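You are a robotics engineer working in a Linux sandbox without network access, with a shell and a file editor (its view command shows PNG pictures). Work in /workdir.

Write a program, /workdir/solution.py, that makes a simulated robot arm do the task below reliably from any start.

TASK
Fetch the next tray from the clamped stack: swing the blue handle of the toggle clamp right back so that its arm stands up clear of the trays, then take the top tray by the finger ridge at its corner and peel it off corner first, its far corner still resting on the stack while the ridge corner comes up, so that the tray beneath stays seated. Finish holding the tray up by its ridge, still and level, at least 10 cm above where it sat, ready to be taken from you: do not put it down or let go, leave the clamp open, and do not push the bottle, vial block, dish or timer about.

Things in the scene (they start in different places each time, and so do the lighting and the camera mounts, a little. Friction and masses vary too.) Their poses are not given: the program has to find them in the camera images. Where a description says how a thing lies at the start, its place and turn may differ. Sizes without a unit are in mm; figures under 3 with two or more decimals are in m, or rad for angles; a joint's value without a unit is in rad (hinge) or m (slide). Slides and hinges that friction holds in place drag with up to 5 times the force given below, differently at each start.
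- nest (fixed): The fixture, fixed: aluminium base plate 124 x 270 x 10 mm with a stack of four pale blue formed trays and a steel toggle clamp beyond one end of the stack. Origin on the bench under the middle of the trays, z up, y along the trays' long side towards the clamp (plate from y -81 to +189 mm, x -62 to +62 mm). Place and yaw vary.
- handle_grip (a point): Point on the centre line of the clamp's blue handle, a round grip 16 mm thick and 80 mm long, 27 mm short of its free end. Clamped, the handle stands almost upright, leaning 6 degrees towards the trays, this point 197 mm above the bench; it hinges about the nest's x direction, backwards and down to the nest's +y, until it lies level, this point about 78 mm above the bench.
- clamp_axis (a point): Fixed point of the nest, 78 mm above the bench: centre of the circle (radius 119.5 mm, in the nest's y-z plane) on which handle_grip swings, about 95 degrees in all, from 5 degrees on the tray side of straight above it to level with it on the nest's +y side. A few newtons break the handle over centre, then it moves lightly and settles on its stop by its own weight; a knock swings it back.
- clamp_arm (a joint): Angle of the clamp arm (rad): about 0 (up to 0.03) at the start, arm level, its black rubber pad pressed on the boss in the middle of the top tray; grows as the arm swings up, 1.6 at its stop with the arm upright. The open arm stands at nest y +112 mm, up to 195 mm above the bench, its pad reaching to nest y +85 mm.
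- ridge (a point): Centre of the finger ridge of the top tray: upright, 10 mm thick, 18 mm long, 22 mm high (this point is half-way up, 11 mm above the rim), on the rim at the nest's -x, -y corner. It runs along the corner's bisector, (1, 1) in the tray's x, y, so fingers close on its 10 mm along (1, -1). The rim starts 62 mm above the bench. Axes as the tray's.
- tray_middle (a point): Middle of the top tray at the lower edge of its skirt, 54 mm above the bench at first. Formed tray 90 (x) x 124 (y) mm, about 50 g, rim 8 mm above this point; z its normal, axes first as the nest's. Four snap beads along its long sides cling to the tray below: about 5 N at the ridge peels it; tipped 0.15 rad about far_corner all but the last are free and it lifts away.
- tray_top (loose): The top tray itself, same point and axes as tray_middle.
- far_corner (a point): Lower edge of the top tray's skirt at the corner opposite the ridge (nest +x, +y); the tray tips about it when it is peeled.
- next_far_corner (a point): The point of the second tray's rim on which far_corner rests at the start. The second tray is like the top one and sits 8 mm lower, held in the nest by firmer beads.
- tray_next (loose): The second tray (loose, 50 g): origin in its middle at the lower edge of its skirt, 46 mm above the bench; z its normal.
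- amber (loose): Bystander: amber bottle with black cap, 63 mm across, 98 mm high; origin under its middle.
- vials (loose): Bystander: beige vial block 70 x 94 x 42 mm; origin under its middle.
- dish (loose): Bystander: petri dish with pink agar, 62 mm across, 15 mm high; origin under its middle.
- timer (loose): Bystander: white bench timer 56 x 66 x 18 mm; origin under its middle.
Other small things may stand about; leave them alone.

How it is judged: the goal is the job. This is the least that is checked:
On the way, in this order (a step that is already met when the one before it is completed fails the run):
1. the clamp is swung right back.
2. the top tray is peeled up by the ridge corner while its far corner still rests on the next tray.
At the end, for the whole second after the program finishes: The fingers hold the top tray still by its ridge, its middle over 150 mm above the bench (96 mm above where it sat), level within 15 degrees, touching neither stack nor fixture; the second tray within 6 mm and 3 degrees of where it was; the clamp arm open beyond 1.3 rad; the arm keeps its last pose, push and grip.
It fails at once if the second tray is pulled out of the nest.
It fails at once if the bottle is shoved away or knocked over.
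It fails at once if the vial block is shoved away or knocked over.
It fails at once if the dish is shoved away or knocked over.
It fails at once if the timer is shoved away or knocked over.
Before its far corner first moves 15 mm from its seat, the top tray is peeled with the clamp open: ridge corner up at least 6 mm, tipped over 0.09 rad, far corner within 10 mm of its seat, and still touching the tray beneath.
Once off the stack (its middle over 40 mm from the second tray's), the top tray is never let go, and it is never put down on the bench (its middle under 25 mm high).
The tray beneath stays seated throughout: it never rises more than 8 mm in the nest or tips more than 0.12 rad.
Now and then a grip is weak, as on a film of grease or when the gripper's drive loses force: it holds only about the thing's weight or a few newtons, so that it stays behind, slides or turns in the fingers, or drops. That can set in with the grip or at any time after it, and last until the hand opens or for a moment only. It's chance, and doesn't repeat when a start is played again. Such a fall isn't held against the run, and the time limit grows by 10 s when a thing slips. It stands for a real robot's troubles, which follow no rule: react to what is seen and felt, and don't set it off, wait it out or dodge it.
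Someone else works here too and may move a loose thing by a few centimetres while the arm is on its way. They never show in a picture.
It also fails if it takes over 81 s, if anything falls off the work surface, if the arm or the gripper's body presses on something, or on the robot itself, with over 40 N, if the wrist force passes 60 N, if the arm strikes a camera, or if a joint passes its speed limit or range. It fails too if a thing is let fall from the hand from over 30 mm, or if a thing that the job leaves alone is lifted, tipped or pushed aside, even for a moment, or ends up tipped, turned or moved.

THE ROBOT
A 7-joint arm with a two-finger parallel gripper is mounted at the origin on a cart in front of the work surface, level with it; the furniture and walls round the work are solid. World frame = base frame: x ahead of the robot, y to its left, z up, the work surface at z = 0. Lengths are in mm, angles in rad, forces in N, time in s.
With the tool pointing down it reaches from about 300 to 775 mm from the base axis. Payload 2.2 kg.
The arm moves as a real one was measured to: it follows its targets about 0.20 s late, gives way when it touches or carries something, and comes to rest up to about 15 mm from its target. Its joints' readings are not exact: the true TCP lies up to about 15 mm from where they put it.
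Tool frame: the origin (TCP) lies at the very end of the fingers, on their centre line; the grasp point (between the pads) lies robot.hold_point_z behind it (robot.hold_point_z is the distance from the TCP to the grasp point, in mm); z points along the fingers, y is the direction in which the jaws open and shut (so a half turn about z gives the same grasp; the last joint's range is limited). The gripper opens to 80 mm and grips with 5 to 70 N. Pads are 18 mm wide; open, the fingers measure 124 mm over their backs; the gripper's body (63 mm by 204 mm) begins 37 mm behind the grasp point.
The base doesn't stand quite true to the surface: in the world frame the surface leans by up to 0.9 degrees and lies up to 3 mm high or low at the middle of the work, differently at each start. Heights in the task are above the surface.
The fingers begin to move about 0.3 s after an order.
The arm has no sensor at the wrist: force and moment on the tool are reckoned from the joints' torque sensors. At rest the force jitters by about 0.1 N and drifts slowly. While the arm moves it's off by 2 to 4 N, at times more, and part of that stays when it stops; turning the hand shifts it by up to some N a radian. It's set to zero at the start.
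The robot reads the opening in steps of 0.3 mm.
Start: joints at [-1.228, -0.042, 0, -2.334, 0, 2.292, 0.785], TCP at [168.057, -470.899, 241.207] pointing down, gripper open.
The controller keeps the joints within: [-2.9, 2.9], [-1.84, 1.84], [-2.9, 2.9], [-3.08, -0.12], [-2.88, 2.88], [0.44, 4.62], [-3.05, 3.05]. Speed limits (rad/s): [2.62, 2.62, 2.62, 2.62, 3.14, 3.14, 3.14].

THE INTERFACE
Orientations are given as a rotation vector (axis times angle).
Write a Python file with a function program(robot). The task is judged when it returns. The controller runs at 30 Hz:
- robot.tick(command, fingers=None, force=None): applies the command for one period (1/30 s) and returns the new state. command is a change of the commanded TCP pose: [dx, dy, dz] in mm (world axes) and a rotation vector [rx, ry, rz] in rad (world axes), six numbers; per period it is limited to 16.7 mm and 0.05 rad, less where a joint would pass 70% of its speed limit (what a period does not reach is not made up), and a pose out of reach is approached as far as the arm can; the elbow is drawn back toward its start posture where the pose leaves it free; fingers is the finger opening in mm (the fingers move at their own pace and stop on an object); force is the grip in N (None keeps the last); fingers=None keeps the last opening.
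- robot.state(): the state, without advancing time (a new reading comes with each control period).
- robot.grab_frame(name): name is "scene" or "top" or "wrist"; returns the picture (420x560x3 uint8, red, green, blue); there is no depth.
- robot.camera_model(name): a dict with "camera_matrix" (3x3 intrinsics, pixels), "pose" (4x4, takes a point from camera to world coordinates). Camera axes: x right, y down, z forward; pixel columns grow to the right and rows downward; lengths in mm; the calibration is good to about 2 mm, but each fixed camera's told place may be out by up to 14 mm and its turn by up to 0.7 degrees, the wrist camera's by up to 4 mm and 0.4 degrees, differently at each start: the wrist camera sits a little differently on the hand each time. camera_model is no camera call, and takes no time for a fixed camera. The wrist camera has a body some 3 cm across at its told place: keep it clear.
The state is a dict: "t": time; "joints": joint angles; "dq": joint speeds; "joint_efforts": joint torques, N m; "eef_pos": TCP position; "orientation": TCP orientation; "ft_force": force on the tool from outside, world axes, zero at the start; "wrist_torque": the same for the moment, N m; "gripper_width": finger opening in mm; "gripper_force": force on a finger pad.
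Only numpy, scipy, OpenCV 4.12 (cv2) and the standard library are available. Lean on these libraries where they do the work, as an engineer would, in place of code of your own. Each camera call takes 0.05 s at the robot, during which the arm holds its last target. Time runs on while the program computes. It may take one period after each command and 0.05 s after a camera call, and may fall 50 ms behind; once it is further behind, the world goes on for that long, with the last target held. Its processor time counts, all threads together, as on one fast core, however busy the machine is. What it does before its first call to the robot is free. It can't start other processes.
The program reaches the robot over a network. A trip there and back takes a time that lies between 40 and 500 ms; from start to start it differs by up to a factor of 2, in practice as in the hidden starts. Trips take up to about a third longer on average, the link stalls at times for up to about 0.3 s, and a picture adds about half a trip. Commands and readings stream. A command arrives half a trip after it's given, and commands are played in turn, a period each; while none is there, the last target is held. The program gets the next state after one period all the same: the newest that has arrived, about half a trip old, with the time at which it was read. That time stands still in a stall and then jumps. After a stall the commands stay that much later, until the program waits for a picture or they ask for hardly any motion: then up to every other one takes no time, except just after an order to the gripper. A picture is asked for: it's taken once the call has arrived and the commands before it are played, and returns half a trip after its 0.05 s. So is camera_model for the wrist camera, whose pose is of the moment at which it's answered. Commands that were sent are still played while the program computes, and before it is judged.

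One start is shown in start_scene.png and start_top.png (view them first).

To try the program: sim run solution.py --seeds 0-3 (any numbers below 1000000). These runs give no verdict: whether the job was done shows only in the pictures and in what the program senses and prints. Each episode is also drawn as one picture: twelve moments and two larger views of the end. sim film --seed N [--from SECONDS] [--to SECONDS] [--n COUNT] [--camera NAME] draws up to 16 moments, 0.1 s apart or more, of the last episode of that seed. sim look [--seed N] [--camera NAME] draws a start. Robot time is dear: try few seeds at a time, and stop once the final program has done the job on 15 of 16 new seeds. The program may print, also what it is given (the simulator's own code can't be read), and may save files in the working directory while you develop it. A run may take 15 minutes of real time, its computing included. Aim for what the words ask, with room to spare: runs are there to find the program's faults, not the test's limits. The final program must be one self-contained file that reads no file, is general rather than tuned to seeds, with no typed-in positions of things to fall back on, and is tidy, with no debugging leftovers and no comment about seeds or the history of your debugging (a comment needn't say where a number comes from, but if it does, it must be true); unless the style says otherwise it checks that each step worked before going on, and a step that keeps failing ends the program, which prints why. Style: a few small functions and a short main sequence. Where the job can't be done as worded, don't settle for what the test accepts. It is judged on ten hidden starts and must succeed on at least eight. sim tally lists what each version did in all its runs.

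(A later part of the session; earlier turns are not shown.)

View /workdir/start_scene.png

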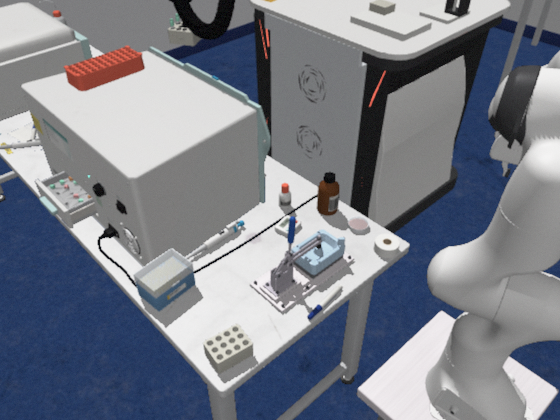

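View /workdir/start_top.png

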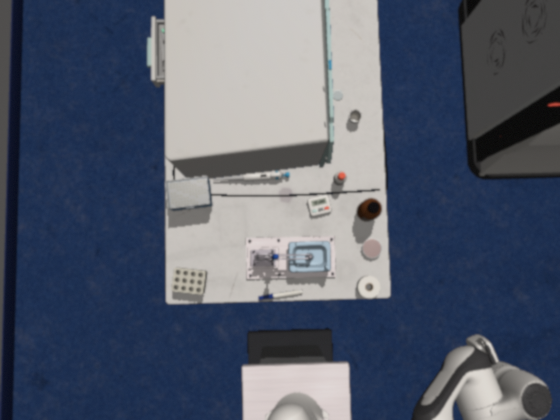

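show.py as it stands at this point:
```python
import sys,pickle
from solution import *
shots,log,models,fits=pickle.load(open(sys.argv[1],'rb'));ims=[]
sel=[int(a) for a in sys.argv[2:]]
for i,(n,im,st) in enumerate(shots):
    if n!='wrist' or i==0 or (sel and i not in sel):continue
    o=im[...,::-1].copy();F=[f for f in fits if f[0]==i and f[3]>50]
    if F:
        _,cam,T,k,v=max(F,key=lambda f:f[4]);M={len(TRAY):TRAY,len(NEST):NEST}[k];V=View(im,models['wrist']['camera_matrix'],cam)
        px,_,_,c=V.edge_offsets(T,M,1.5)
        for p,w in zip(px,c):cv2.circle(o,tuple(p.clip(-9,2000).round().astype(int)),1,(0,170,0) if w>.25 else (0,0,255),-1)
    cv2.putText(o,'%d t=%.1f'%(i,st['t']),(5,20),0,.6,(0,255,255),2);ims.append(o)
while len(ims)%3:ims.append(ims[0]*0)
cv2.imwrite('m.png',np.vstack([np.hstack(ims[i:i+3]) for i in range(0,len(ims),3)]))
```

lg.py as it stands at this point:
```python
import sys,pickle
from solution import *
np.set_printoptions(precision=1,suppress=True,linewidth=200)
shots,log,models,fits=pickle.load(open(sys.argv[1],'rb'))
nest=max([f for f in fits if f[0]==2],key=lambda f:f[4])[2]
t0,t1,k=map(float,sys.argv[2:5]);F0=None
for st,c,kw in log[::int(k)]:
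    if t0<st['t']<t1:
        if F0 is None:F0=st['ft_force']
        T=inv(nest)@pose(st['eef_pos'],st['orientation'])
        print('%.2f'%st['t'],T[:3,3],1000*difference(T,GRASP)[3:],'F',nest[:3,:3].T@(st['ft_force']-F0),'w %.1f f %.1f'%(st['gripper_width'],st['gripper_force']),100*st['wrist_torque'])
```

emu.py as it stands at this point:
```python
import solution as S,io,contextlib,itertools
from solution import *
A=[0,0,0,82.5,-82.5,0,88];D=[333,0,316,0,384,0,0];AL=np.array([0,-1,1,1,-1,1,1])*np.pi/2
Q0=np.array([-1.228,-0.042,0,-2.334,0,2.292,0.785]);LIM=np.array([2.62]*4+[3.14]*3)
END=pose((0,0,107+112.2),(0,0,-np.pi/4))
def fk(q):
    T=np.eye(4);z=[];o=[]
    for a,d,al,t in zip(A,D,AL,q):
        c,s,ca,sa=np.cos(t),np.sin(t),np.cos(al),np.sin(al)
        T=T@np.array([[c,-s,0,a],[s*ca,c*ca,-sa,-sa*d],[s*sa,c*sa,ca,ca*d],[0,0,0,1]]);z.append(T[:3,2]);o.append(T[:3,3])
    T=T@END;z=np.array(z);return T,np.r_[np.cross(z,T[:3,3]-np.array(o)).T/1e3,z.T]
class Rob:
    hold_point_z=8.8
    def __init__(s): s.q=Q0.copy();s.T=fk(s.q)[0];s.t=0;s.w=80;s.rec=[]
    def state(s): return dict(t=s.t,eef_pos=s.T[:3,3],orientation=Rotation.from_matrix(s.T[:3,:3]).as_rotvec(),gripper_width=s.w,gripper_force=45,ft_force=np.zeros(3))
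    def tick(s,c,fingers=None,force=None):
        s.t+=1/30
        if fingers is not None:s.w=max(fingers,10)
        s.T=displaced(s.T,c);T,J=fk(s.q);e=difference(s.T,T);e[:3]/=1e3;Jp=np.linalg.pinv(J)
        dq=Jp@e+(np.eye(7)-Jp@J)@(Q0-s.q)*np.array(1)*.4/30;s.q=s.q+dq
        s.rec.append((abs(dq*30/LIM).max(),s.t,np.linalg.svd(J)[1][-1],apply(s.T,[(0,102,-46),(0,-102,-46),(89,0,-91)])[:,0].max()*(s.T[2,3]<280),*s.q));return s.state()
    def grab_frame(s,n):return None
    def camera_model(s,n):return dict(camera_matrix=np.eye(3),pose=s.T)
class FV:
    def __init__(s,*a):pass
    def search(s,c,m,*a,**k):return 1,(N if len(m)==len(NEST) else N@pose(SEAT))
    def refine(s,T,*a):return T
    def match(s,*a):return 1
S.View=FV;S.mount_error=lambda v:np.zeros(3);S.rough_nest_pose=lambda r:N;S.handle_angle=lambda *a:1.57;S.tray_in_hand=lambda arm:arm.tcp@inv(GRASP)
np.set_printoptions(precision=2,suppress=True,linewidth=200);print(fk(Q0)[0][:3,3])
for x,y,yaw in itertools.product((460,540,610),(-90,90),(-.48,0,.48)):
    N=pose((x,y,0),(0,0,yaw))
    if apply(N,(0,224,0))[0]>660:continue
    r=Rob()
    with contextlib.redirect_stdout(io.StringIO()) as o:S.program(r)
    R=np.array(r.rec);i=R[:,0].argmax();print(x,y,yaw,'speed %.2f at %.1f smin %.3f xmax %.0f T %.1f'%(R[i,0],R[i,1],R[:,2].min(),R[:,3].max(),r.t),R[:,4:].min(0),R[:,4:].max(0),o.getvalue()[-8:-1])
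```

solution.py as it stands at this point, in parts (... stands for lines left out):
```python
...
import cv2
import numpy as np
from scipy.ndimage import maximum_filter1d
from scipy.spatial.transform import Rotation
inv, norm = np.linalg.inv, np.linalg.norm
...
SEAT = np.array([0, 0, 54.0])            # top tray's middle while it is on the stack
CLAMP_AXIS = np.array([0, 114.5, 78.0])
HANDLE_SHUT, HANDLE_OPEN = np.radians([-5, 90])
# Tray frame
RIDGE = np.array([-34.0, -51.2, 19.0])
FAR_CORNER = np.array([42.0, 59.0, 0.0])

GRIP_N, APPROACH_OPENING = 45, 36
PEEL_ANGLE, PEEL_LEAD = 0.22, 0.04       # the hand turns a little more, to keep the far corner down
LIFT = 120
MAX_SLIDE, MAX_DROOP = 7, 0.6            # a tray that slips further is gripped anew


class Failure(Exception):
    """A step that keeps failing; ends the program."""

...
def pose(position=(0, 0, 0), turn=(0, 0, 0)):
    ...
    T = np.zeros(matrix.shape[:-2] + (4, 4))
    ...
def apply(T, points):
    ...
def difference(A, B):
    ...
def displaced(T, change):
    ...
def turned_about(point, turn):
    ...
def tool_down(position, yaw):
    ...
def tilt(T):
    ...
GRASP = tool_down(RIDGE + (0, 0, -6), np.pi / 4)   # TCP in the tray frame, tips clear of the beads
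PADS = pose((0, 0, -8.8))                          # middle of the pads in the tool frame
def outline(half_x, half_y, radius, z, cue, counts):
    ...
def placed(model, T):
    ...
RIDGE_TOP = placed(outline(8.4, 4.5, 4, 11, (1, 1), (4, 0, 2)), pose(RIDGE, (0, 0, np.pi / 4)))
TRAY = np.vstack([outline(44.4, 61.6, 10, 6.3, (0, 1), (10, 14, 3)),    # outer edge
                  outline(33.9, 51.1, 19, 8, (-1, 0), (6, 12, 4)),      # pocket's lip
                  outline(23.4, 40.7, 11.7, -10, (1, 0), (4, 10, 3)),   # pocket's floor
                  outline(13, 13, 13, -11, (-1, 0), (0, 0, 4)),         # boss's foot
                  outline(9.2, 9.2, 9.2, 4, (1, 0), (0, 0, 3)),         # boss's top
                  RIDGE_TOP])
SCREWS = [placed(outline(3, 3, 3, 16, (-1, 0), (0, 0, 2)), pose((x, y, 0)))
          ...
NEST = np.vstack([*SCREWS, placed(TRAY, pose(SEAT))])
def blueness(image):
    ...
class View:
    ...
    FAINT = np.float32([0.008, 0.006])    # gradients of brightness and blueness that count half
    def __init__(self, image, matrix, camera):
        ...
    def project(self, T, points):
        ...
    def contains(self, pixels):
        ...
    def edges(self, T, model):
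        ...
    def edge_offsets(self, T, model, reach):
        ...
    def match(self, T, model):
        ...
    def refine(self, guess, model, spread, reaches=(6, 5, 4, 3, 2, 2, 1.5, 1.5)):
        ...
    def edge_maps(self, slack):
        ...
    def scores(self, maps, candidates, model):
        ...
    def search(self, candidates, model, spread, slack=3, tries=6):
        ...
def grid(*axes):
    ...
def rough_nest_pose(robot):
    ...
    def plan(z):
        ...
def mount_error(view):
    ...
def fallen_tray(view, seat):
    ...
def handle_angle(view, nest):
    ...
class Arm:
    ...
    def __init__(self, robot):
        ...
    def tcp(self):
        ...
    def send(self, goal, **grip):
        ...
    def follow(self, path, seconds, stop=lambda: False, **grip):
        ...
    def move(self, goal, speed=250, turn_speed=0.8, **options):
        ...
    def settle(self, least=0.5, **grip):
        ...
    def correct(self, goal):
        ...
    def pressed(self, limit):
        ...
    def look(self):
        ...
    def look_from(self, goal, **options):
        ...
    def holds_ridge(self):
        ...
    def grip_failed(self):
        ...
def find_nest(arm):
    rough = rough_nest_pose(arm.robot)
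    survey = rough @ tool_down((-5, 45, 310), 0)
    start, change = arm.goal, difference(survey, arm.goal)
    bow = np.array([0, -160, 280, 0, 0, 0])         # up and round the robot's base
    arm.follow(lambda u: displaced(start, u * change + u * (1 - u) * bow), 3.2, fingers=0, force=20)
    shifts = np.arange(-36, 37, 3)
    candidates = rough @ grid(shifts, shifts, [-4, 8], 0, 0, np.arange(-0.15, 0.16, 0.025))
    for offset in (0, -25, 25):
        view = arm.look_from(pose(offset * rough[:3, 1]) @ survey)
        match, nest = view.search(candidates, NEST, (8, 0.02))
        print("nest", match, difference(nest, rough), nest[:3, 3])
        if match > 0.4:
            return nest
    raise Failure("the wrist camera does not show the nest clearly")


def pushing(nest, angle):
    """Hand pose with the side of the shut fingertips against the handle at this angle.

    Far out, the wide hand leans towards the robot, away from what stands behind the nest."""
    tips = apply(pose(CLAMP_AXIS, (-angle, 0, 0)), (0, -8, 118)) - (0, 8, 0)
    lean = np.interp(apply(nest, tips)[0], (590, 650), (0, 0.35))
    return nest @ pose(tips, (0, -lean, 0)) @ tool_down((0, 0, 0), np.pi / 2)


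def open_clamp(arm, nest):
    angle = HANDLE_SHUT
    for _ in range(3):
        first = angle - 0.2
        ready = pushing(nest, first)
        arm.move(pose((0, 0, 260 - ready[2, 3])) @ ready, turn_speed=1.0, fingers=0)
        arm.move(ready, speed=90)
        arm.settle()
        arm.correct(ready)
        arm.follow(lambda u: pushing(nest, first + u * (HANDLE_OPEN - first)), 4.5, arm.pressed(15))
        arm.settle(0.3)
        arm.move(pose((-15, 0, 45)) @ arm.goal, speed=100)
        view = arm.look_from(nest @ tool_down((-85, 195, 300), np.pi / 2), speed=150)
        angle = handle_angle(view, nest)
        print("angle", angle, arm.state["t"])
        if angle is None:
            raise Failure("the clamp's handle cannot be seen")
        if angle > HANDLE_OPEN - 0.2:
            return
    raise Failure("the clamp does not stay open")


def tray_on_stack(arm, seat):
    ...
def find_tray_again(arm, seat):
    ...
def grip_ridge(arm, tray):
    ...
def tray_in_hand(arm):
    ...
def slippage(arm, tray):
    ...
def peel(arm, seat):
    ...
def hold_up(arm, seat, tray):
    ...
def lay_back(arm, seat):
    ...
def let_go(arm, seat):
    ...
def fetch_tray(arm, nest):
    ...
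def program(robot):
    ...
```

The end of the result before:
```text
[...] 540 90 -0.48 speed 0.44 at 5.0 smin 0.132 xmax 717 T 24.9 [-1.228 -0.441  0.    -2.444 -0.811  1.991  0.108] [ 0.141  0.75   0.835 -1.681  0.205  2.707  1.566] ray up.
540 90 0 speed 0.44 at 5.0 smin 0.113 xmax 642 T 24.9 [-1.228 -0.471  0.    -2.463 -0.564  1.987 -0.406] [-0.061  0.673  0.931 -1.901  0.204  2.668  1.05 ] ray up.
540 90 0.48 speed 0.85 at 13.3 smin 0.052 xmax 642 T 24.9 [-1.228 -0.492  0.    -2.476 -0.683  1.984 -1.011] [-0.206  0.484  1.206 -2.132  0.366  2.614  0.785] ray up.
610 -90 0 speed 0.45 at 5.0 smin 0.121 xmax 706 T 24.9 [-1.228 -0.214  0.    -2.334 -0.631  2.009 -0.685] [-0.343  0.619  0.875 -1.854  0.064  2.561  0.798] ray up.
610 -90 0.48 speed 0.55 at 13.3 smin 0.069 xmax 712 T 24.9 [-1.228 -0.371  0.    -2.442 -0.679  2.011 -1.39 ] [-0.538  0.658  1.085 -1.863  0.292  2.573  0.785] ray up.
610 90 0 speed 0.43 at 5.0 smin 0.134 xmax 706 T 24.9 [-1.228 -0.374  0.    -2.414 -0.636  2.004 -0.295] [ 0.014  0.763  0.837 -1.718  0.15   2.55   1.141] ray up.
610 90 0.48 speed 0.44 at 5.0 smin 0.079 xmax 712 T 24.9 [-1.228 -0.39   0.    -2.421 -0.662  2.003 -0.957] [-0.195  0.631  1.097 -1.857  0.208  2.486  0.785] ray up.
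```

```bash
cd /workdir; python3 - <<'E'
s=open('emu.py').read()
s=s.replace("(Q0-s.q)*np.array(1)*.4/30","((Q0-s.q)*np.array([0,0,1,0,0,0,0]))*.8/30")
open('emu.py','w').write(s)
E
python3 emu.py
```

```text
[ 168.07 -470.93  241.39]
460 -90 -0.48 speed 0.46 at 5.0 smin 0.198 xmax 654 T 24.9 [-1.228 -0.376 -0.133 -2.653 -0.253  2.006 -0.378] [ 0.213  0.44   0.392 -2.131  0.125  2.836  1.119] ray up.
460 -90 0 speed 0.45 at 5.0 smin 0.206 xmax 562 T 24.9 [-1.228 -0.465 -0.129 -2.604 -0.407  2.002 -0.846] [ 0.253  0.244  0.352 -2.334  0.129  2.801  0.785] ray up.
460 -90 0.48 speed 0.45 at 5.0 smin 0.167 xmax 562 T 24.9 [-1.228 -0.811 -0.183 -2.894 -0.513  1.999 -1.339] [ 0.252  0.293  0.298 -2.334  0.122  2.837  0.785] ray up.
460 90 -0.48 speed 0.46 at 5.0 smin 0.174 xmax 654 T 24.9 [-1.228 -0.567 -0.119 -2.695 -0.112  1.964 -0.018] [ 0.529  0.575  0.596 -1.891  0.237  2.853  1.482] ray up.
460 90 0 speed 0.45 at 5.0 smin 0.184 xmax 562 T 24.9 [-1.228 -0.605 -0.134 -2.64  -0.286  1.955 -0.475] [ 0.613  0.404  0.544 -2.194  0.235  2.83   1.002] ray up.
460 90 0.48 speed 0.45 at 5.0 smin 0.195 xmax 562 T 24.9 [-1.228 -0.633 -0.139 -2.66  -0.432  1.948 -0.951] [ 0.641  0.249  0.477 -2.334  0.222  2.793  0.785] ray up.
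540 -90 -0.48 speed 0.47 at 5.0 smin 0.182 xmax 717 T 24.9 [-1.228 -0.26  -0.121 -2.398 -0.439  2.012 -0.342] [ 0.247  0.567  0.388 -1.99   0.073  2.774  1.192] ray up.
540 -90 0 speed 0.46 at 5.0 smin 0.190 xmax 642 T 24.9 [-1.228 -0.288 -0.135 -2.367 -0.315  2.012 -0.825] [ 0.209  0.403  0.365 -2.119  0.079  2.687  0.785] ray up.
540 -90 0.48 speed 0.46 at 5.0 smin 0.197 xmax 642 T 24.9 [-1.228 -0.508 -0.169 -2.663 -0.386  2.012 -1.332] [ 0.199  0.442  0.327 -2.136  0.077  2.75   0.785] ray up.
540 90 -0.48 speed 0.47 at 5.0 smin 0.163 xmax 717 T 24.9 [-1.228 -0.434 -0.105 -2.444 -0.411  1.996 -0.02 ] [ 0.507  0.705  0.556 -1.717  0.163  2.742  1.534] ray up.
540 90 0 speed 0.46 at 5.0 smin 0.174 xmax 642 T 24.9 [-1.228 -0.465 -0.143 -2.463 -0.237  1.991 -0.485] [ 0.53   0.555  0.523 -1.928  0.165  2.715  1.042] ray up.
540 90 0.48 speed 0.46 at 5.0 smin 0.183 xmax 642 T 24.9 [-1.228 -0.486 -0.142 -2.477 -0.344  1.988 -0.98 ] [ 0.546  0.402  0.473 -2.133  0.159  2.673  0.785] ray up.
610 -90 0 speed 0.46 at 5.0 smin 0.170 xmax 706 T 24.9 [-1.228 -0.212 -0.136 -2.334 -0.262  2.009 -0.799] [ 0.189  0.523  0.364 -1.855  0.053  2.659  0.785] ray up.
610 -90 0.48 speed 0.47 at 5.0 smin 0.178 xmax 712 T 24.9 [-1.228 -0.28  -0.151 -2.447 -0.315  2.011 -1.298] [ 0.169  0.587  0.341 -1.866  0.051  2.657  0.785] ray up.
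610 90 0 speed 0.45 at 5.0 smin 0.161 xmax 706 T 24.9 [-1.228 -0.37  -0.136 -2.414 -0.206  2.008 -0.453] [ 0.463  0.671  0.497 -1.75   0.121  2.602  1.08 ] ray up.
610 90 0.48 speed 0.46 at 5.0 smin 0.169 xmax 712 T 24.9 [-1.228 -0.387 -0.133 -2.421 -0.289  2.006 -0.983] [ 0.483  0.547  0.463 -1.863  0.118  2.556  0.785] ray up.
```

```bash
cd /workdir; cat solution.py rec.py > dev.py; sim run dev.py --seeds 20,24,5,9 | tee out.txt
```

```text
seed 20: ran (35.25 s, 0.97 s of it while the program computed)
  peaks (forces smoothed over 0.04 s; joint_speed as a share of its limit): {'wrist_N': 4.45, 'joint_speed': 0.43}
  printed:
    mount [-0.861 -0.625  0.802]
    nest 0.5545712736346863 [11.858 11.271  4.133 -0.019 -0.019 -0.034] [557.858  29.271   4.133]
    angle 1.5009831567151235 16.875
    tray 0.5862312949409533 [ 0.945  0.3    0.93   0.009 -0.016 -0.001]
    approach 32 0.58 [557.281  32.17   58.403] [-1.654  1.803 -2.055 -0.018 -0.012 -0.002] 22.0
    approach 0 0.48 [557.215  32.636  58.627] [-2.523 -2.324 -1.466 -0.011 -0.002 -0.006] 23.8833
    approach 0 0.48 [557.167  32.647  58.575] [-0.339  0.333 -0.82  -0.011  0.006 -0.006] 25.2333
    grip 9.622 44.978304505348206
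    inhand 0.49 [ 1.882 -0.055] tilt 0.184 mid [558.645  35.999  71.818] far [583.697 102.696  58.82 ] 9.622 45 29.6167
    inhand 0.49 [ 1.891 -0.05 ] tilt 0.194 mid [562.34   34.761  89.267] far [587.983 101.095  75.581] 9.622 45 31.4083
    inhand 0.45 [ 1.15  -0.032] tilt 0.064 mid [566.071  16.296 178.401] far [592.412  83.679 175.135] 9.622 45 33.7667
    Holding the tray up.
    d/r_2197946.pkl
seed 24: ran (33.06 s, 0.97 s of it while the program computed)
  peaks (forces smoothed over 0.04 s; joint_speed as a share of its limit): {'wrist_N': 3.25, 'joint_speed': 0.46}
  printed:
    mount [-3.444  2.579 -1.969]
    nest 0.6528860301259498 [ 20.531 -21.771   3.227  -0.004  -0.017   0.014] [574.531 -83.771   3.227]
    angle 1.5707963267948966 16.3333
    tray 0.7033426029963213 [-0.036  0.192 -0.49   0.004 -0.005  0.004]
    approach 32 0.69 [572.954 -82.151  56.856] [-1.915  1.725 -0.975 -0.008 -0.011 -0.004] 21.55
    approach 0 0.62 [572.775 -81.832  57.311] [-0.961 -0.89  -1.738 -0.009 -0.01  -0.009] 23.1333
    grip 9.622 44.9282169342041
    inhand 0.57 [ 2.627 -0.069] tilt 0.167 mid [574.109 -78.699  70.495] far [604.524 -14.03   58.757] 9.622 45 27.3917
    inhand 0.56 [ 2.264 -0.045] tilt 0.2 mid [575.462 -80.782  88.46 ] far [606.057 -16.667  74.379] 9.622 45 29.3
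    inhand 0.59 [ 2.378 -0.058] tilt 0.029 mid [575.441 -99.649 175.816] far [606.757 -34.35  175.271] 9.622 45 31.5333
    Holding the tray up.
    d/r_2197911.pkl
seed 5: ran (32.77 s, 1.18 s of it while the program computed)
  peaks (forces smoothed over 0.04 s; joint_speed as a share of its limit): {'wrist_N': 4.98, 'joint_speed': 0.45}
  printed:
    mount [-2.94  -1.406 -2.518]
    nest 0.6601985120332298 [14.384  1.968  1.246 -0.005 -0.012  0.006] [524.384 -60.032   1.246]
    angle 1.562069680534925 16.375
    tray 0.745304455682847 [ 0.568  0.285 -0.314  0.006  0.004 -0.005]
    approach 32 0.71 [523.589 -57.753  55.486] [ 0.66   2.846 -1.834 -0.017 -0.017 -0.003] 21.2167
    approach 0 0.66 [523.292 -57.413  55.924] [-0.807  0.815 -1.88  -0.017 -0.007 -0.008] 22.8167
    grip 9.622 44.970463514328
    inhand 0.66 [ 2.124 -0.028] tilt 0.185 mid [525.351 -54.82   69.98 ] far [585.993 -17.528  56.681] 9.622 45 27.0833
    inhand 0.65 [ 2.067 -0.021] tilt 0.2 mid [526.985 -56.579  86.367] far [587.621 -19.676  72.002] 9.622 45 29.0
    inhand 0.63 [ 1.954 -0.017] tilt 0.039 mid [517.776 -76.066 175.124] far [579.68  -38.576 172.405] 9.622 45 31.2583
    Holding the tray up.
    d/r_2197889.pkl
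seed 9: ran (34.55 s, 0.83 s of it while the program computed)
  peaks (forces smoothed over 0.04 s; joint_speed as a share of its limit): {'wrist_N': 4.56, 'joint_speed': 0.45}
  printed:
    mount [-0.289 -2.01   0.598]
    nest 0.6274575929764155 [ -5.433 -11.793   3.154  -0.019  -0.017   0.055] [588.567 -57.793   3.154]
    angle 1.5271630954950384 17.2583
    tray 0.7457613384053536 [ 0.482  1.613  0.005 -0.003  0.009  0.001]
    approach 32 0.71 [586.773 -53.931  57.894] [ 0.345  1.962 -0.977 -0.013 -0.009 -0.001] 22.675
    approach 0 0.65 [586.427 -53.695  58.497] [-0.505 -0.459 -1.938 -0.01  -0.006 -0.004] 24.4417
    grip 9.622 44.96995031833649
    inhand 0.64 [ 1.997 -0.007] tilt 0.227 mid [587.464 -49.455  73.327] far [636.034   1.764  57.125] 9.622 45 28.7667
    inhand 0.63 [ 2.105 -0.007] tilt 0.237 mid [589.026 -51.717  87.925] far [637.613  -0.743  71.015] 9.622 45 30.5333
    inhand 0.63 [ 2.305 -0.018] tilt 0.05 mid [585.209 -71.109 177.943] far [635.414 -19.008 174.792] 9.622 45 32.8667
    Holding the tray up.
    d/r_2197985.pkl
seed 5 drawn, picture: /workdir/pics/film_30_5.png
seed 9 drawn, picture: /workdir/pics/film_30_9.png
seed 20 drawn, picture: /workdir/pics/film_30_20.png
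seed 24 drawn, picture: /workdir/pics/film_30_24.png
4 run
```

```bash
cd /workdir; python3 show.py d/r_2197946.pkl 2 3 4 7 8 10; mv m.png a.png;  python3 show.py d/r_2197985.pkl 2 3 4 6 7 9; python3 -c "
import cv2,numpy as np
cv2.imwrite('m.png',np.vstack([cv2.imread('a.png'),cv2.imread('m.png')]))"; python3 lg.py d/r_2197985.pkl 8 15 9
```

View /workdir/m.png

View /workdir/pics/film_30_9.png

```text
8.27 [ -3.1  65.2 197.6] [  5.2 -16.6 766.6] F [0. 0. 0.] w 0.6 f 0.0 [ -4.1 -15.2 -50.2]
8.59 [ -2.4  65.4 186.9] [  3.3 -15.8 767.5] F [-0.5 -0.   0.1] w 0.6 f 0.0 [  0.  -20.6 -54.9]
8.89 [ -2.2  65.2 186.7] [ -1.2 -15.8 768.2] F [-0.1  0.3  0. ] w 0.6 f 0.0 [  1.1 -21.  -52. ]
9.18 [ -2.   64.8 186.5] [ -5.2 -15.1 768.5] F [-0.2  0.2  0.2] w 0.6 f 0.0 [  0.1 -18.4 -52.9]
9.47 [ -0.8  65.  186.8] [ -9.6 -20.  772.8] F [0.  0.1 0.1] w 0.6 f 0.0 [  1.1 -17.8 -50.7]
9.78 [  1.   65.6 187.4] [-14.4 -27.8 782. ] F [-0.2 -0.4  0.2] w 0.6 f 0.0 [  3.2 -17.6 -50.5]
10.08 [  1.1  68.8 187.6] [-17.4 -30.7 787.8] F [ 0.1 -0.8 -0.3] w 0.6 f 0.0 [  6.1 -18.9 -45.9]
10.38 [  1.   76.9 188.7] [-19.9 -37.2 801.5] F [ 0.7 -0.9 -0.4] w 0.6 f 0.0 [  9.4 -17.  -39.5]
10.68 [  0.7  88.4 191.3] [-22.2 -47.9 811.6] F [ 0.7 -1.3 -0.8] w 0.6 f 0.4 [ -7.4 -20.6 -46.6]
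10.99 [ -0.4 106.6 193.1] [-22.7 -63.3 810.9] F [0.6 0.1 0.2] w 0.6 f 0.0 [  3.3  -8.7 -47.8]
11.29 [ -1.6 124.5 195. ] [-25.  -80.3 807.7] F [ 0.5 -2.1  0.4] w 0.6 f 0.7 [-30.5  -1.7 -45.6]
11.58 [ -2.9 143.1 193.1] [-33.1 -98.1 806.9] F [ 1.3 -1.9  0.3] w 0.6 f 0.5 [-15.3  -6.9 -39.6]
11.89 [ -4.3 163.  184.2] [ -41.  -117.2  806.6] F [ 0.8 -1.9  0.4] w 0.6 f 0.2 [  3.1 -11.2 -39.5]
12.12 [ -5.7 176.3 175. ] [ -45.9 -128.7  806.4] F [ 0.5 -1.1  0.3] w 0.6 f 0.1 [  7.4  -0.9 -41.5]
12.48 [ -6.7 194.  157.7] [ -52.4 -143.   806.1] F [ 0.5 -0.5  1.3] w 0.6 f 0.0 [  0.9  14.9 -42.3]
12.76 [ -7.  203.5 144.7] [ -56.6 -152.   805.2] F [ 0.4 -0.8  1.3] w 0.6 f 0.2 [  8.   20.9 -39.2]
13.07 [ -7.1 212.1 127.4] [ -60.4 -159.8  804.6] F [ 0.7 -0.6  0.6] w 0.6 f 0.0 [  8.6  15.5 -41.2]
13.39 [ -6.4 217.  111. ] [ -63.4 -165.4  803.6] F [-0.3 -1.5 -0.1] w 0.6 f 0.0 [ 12.4   8.2 -45.5]
13.62 [ -6.2 219.1 101.6] [ -65.  -167.6  803.5] F [-0.3 -0.6 -0.4] w 0.6 f 0.2 [ 15.7   9.8 -48. ]
13.99 [ -6.  220.4  93.1] [ -68.1 -169.7  804.5] F [-0.9 -2.1  2.7] w 0.6 f 1.9 [-13.1  27.9 -46. ]
14.28 [ -5.9 220.5  93.2] [ -71.3 -170.1  805.5] F [-1.8 -1.6  2.2] w 0.6 f 1.8 [  3.4  49.6 -46.3]
14.59 [ -5.9 220.4  93.2] [ -73.7 -170.3  806.6] F [-2.  -1.8  2.1] w 0.6 f 1.7 [  6.6  58.1 -44.7]
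14.88 [ -2.9 222.7 103.2] [ -74.9 -186.   807.7] F [ 0.5  0.2 -1.6] w 0.6 f 0.0 [ 16.8   2.6 -51.3]
```

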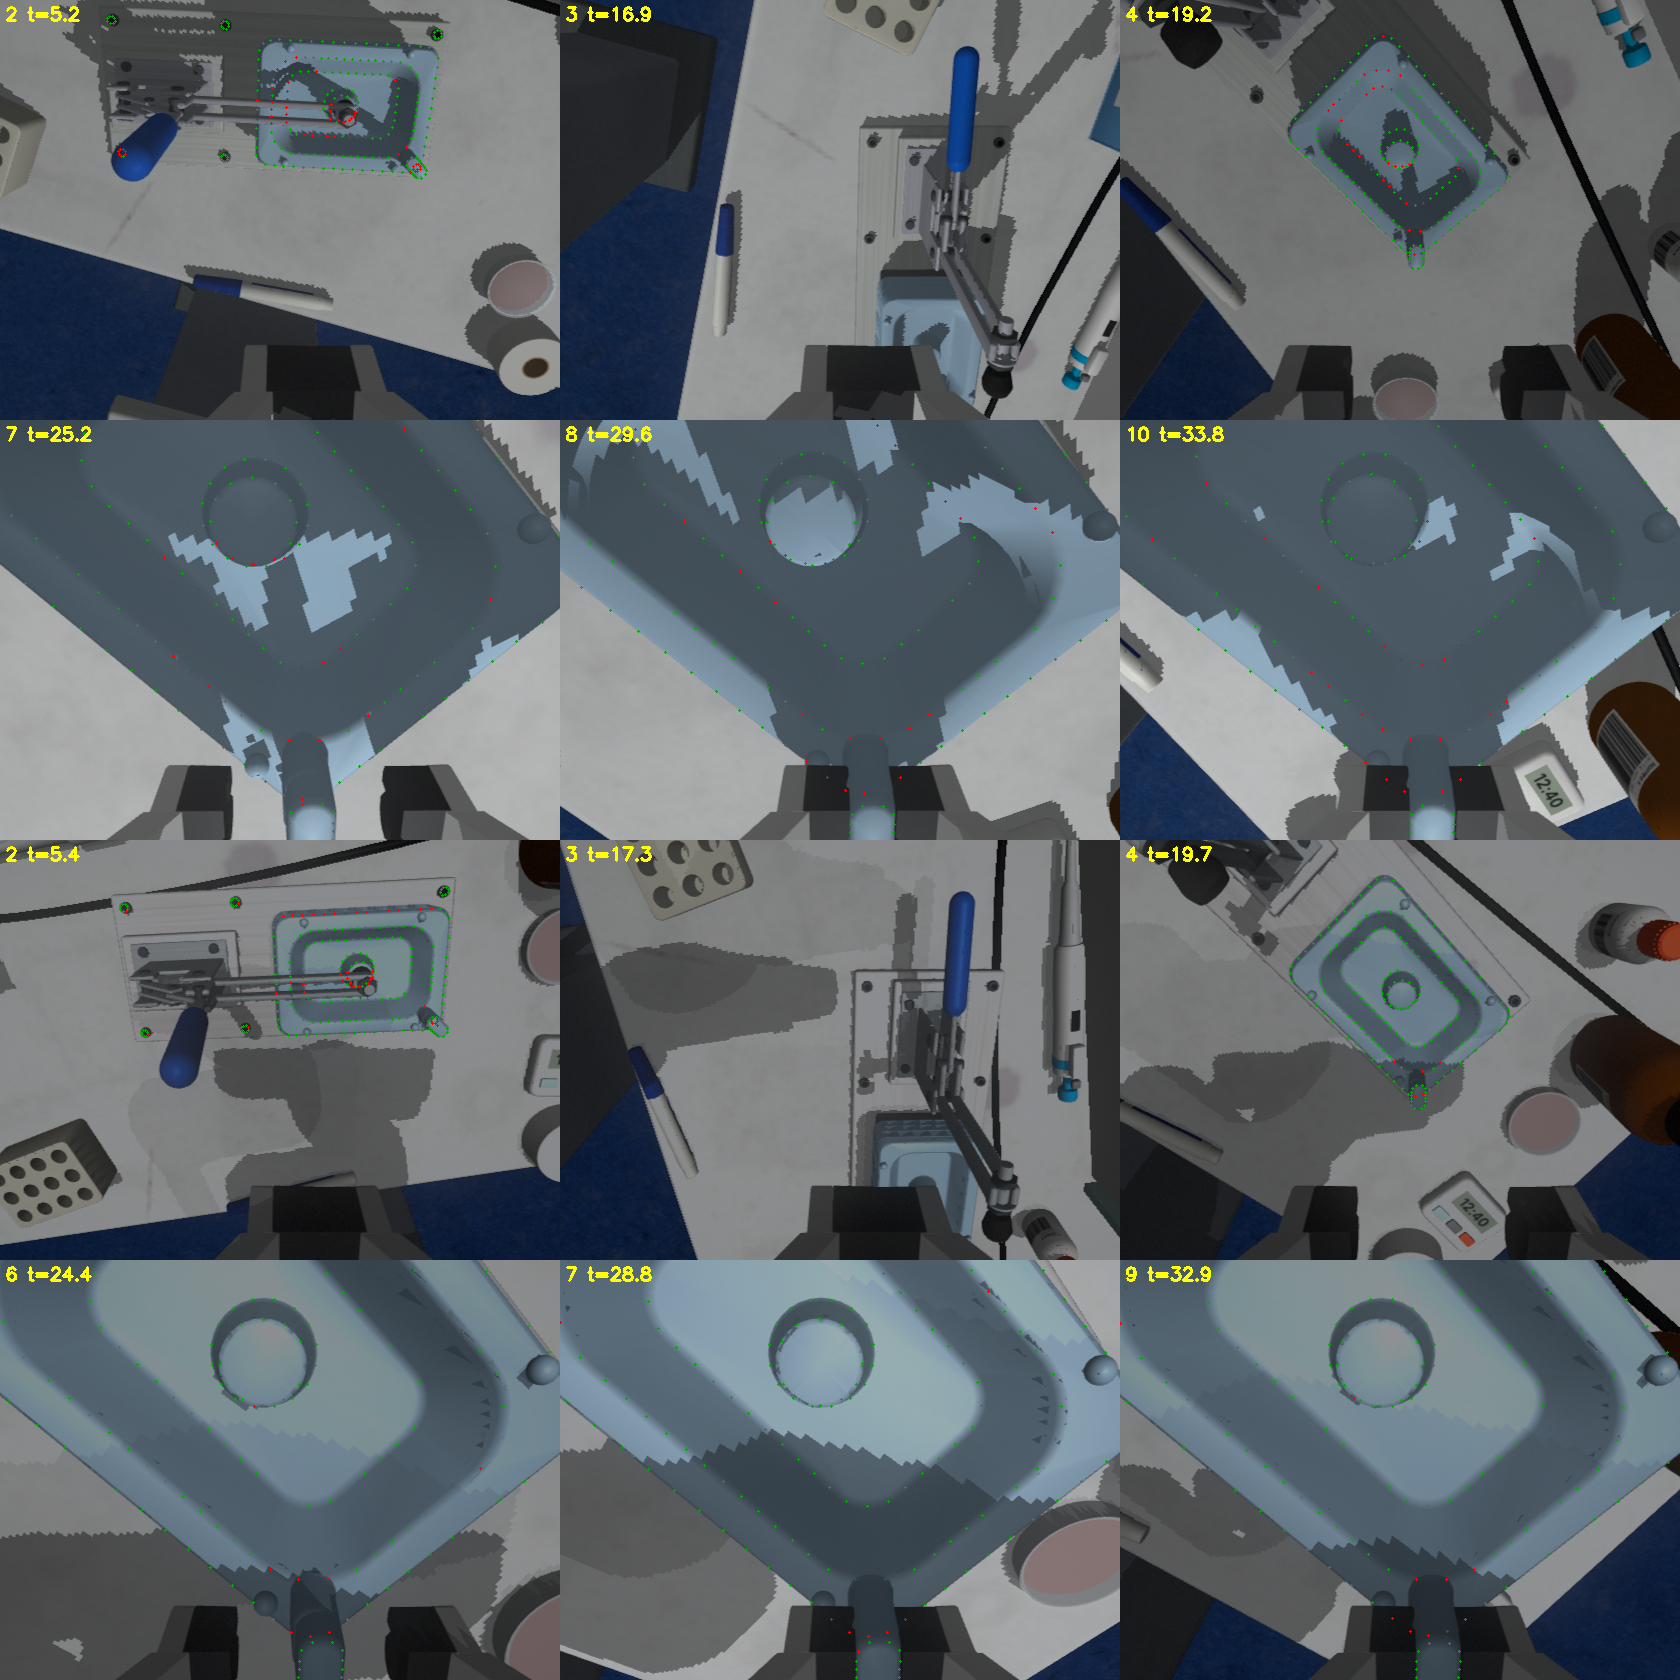

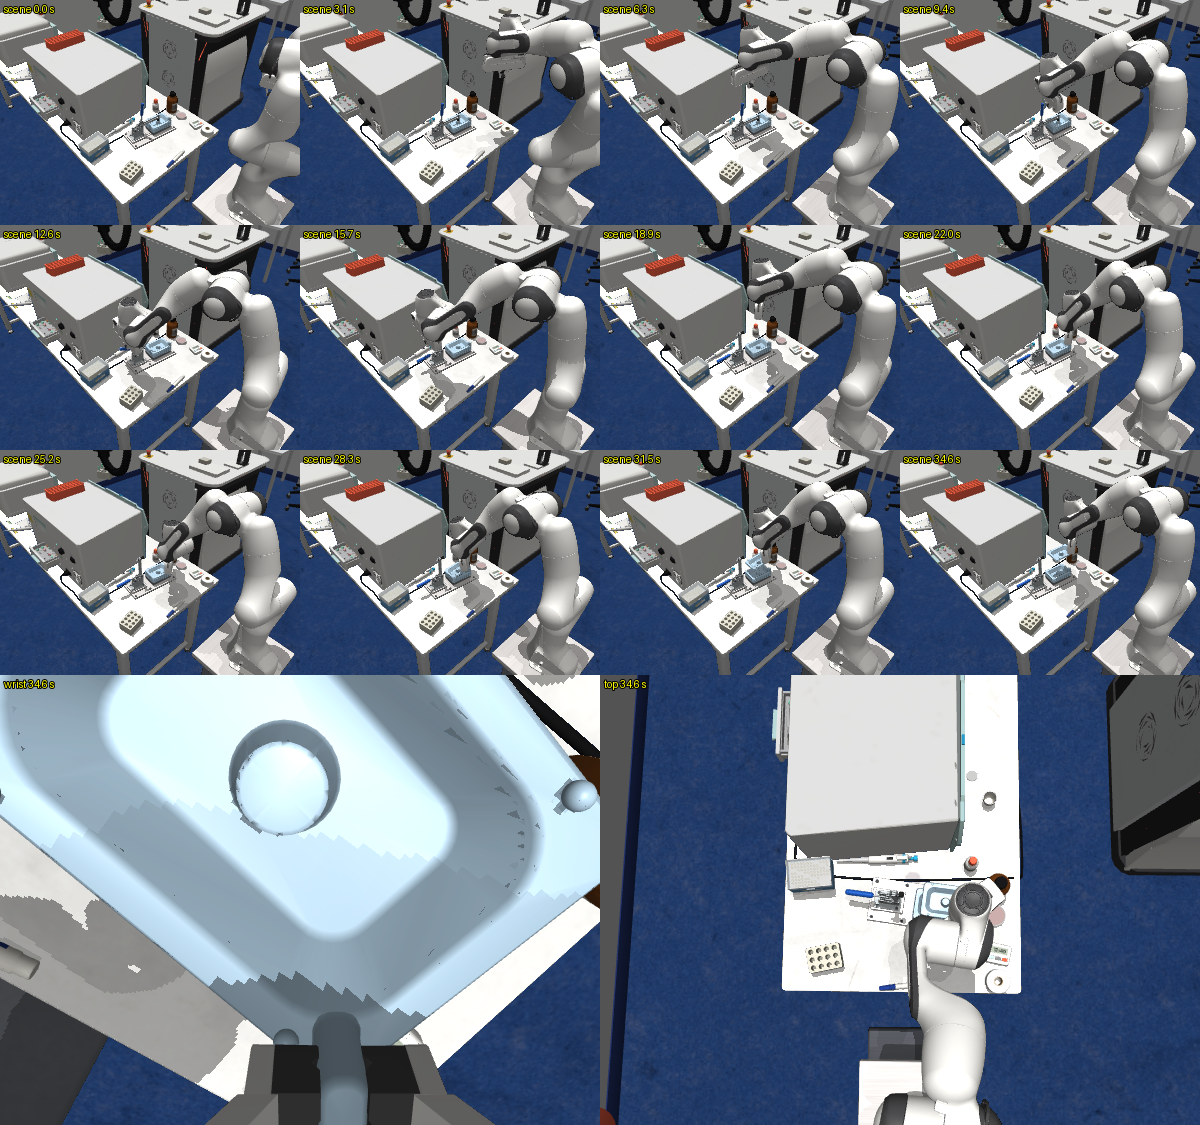

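```bash
cd /workdir; python3 - <<'E'
s=open('solution.py').read()
s=s.replace("tool_down((-5, 45, 310), 0)","tool_down((20, 45, 310), 0)")
s=s.replace("3.2, fingers=0, force=20)","3.2)").replace("turn_speed=1.0, fingers=0)","turn_speed=1.0, fingers=PUSH_OPENING)")
s=s.replace("GRIP_N, APPROACH_OPENING = 45, 36\n","GRIP_N, APPROACH_OPENING = 45, 36\nPUSH_OPENING = 7                         # the round handle centres in the gap between the fingers\n")
s=s.replace("side of the shut fingertips","side of the fingertips")
open('solution.py','w').write(s)
E
cat > fault.py <<'E'

_t=_Rec.tick
def _tick(s,c,**k):
    st=s.r.state();ph=getattr(s,'ph',0)
    if ph==0 and k.get('fingers')==0: s.ph=1
    elif ph==1 and st['eef_pos'][2]>FZ and st['gripper_force']>30: s.ph=2;s.t0=st['t'];print('FAULT',st['t'])
    elif ph==2:
        if k.get('fingers'): s.ph=3
        elif st['t']>s.t0+FT: k=dict(fingers=0,force=45);s.ph=3
        else: k=dict(fingers=FW,force=5)
    st=_t(s,c,**k)
    if getattr(s,'ph',0)==2: st=dict(st,gripper_force=45.)
    return st
_Rec.tick=_tick
_Rec.state=lambda s: dict(s.r.state(),gripper_force=45.) if getattr(s,'ph',0)==2 else s.r.state()
E
(cat solution.py rec.py fault.py; echo "FZ,FT,FW=140,99,9.8") > devA.py; (cat solution.py rec.py fault.py; echo "FZ,FT,FW=160,0.5,14") > devB.py; sim run devA.py --seeds 21 | tee outA.txt;  sim run devB.py --seeds 22 | tee outB.txt
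```

```text
seed 21: ran (32.42 s, 0.82 s of it while the program computed)
  peaks (forces smoothed over 0.04 s; joint_speed as a share of its limit): {'wrist_N': 4.53, 'joint_speed': 0.45}
  printed:
    mount [-1.834 -0.392  0.433]
    nest 0.6478816486340594 [ -6.185 -16.012   5.828  -0.026  -0.009   0.025] [487.815 -82.012   5.828]
    angle 1.4922565104551517 16.425
    tray 0.7385340824661523 [ 1.592 -0.371  0.782  0.002  0.006 -0.002]
    approach 32 0.69 [487.921 -78.428  61.077] [ 0.514  2.947 -0.287 -0.016 -0.008  0.003] 21.2167
    approach 0 0.63 [487.639 -77.99   61.631] [-0.855  0.222 -0.643 -0.017 -0.005 -0.004] 22.7833
    grip 9.622 44.85615849494934
    inhand 0.62 [ 1.186 -0.016] tilt 0.222 mid [489.967 -75.502  75.342] far [551.938 -41.519  59.536] 9.622 45 27.025
    inhand 0.6 [ 1.142 -0.016] tilt 0.232 mid [491.219 -77.563  91.455] far [553.291 -44.083  74.989] 9.622 45 28.5917
    FAULT 29.45
    inhand 0.56 [ 1.152 -0.019] tilt 0.053 mid [481.916 -93.321 181.617] far [545.555 -58.892 178.491] 9.905000000000001 45 30.9167
    Holding the tray up.
    d/r_2199433.pkl
seed 21 drawn, picture: /workdir/pics/film_31_21.png
1 run
seed 22: ran (40.0 s, 1.27 s of it while the program computed)
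  peaks (forces smoothed over 0.04 s; joint_speed as a share of its limit): {'wrist_N': 3.52, 'joint_speed': 0.46}
  printed:
    mount [ 1.194 -0.965 -1.762]
    nest 0.635648919088298 [14.132 -3.69   2.285 -0.01  -0.022 -0.01 ] [592.132  50.31    2.285]
    angle 1.4835298641951802 17.1917
    tray 0.7233924086733543 [0.104 1.548 0.615 0.007 0.002 0.001]
    approach 32 0.68 [589.591  53.33   56.64 ] [-1.456  1.804 -1.132 -0.011 -0.012 -0.003] 22.6667
    approach 0 0.6 [589.203  53.541  56.928] [-0.856 -0.908 -1.32  -0.007 -0.001 -0.006] 24.3833
    grip 9.622 44.901612997055054
    inhand 0.54 [ 1.669 -0.043] tilt 0.201 mid [589.694  57.835  69.432] far [602.996 127.595  55.235] 9.622 45 28.7667
    inhand 0.55 [ 1.754 -0.038] tilt 0.214 mid [591.631  56.068  88.311] far [605.323 125.565  73.221] 9.622 45 30.5333
    FAULT 31.6917
    gone 32.925
    The grip did not hold; trying again.
    tray 0.7304708357096104 [ 0.093 -0.112 -8.198 -0.004 -0.001 -0.001]
    fallen 0.4916025214540043 [-115.873  -60.855  -25.234   -0.534    0.63    -0.284]
    Stopped: the tray lies too steeply to be taken by its ridge
    d/r_2200790.pkl
seed 22 drawn, picture: /workdir/pics/film_32_22.png
1 run
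```

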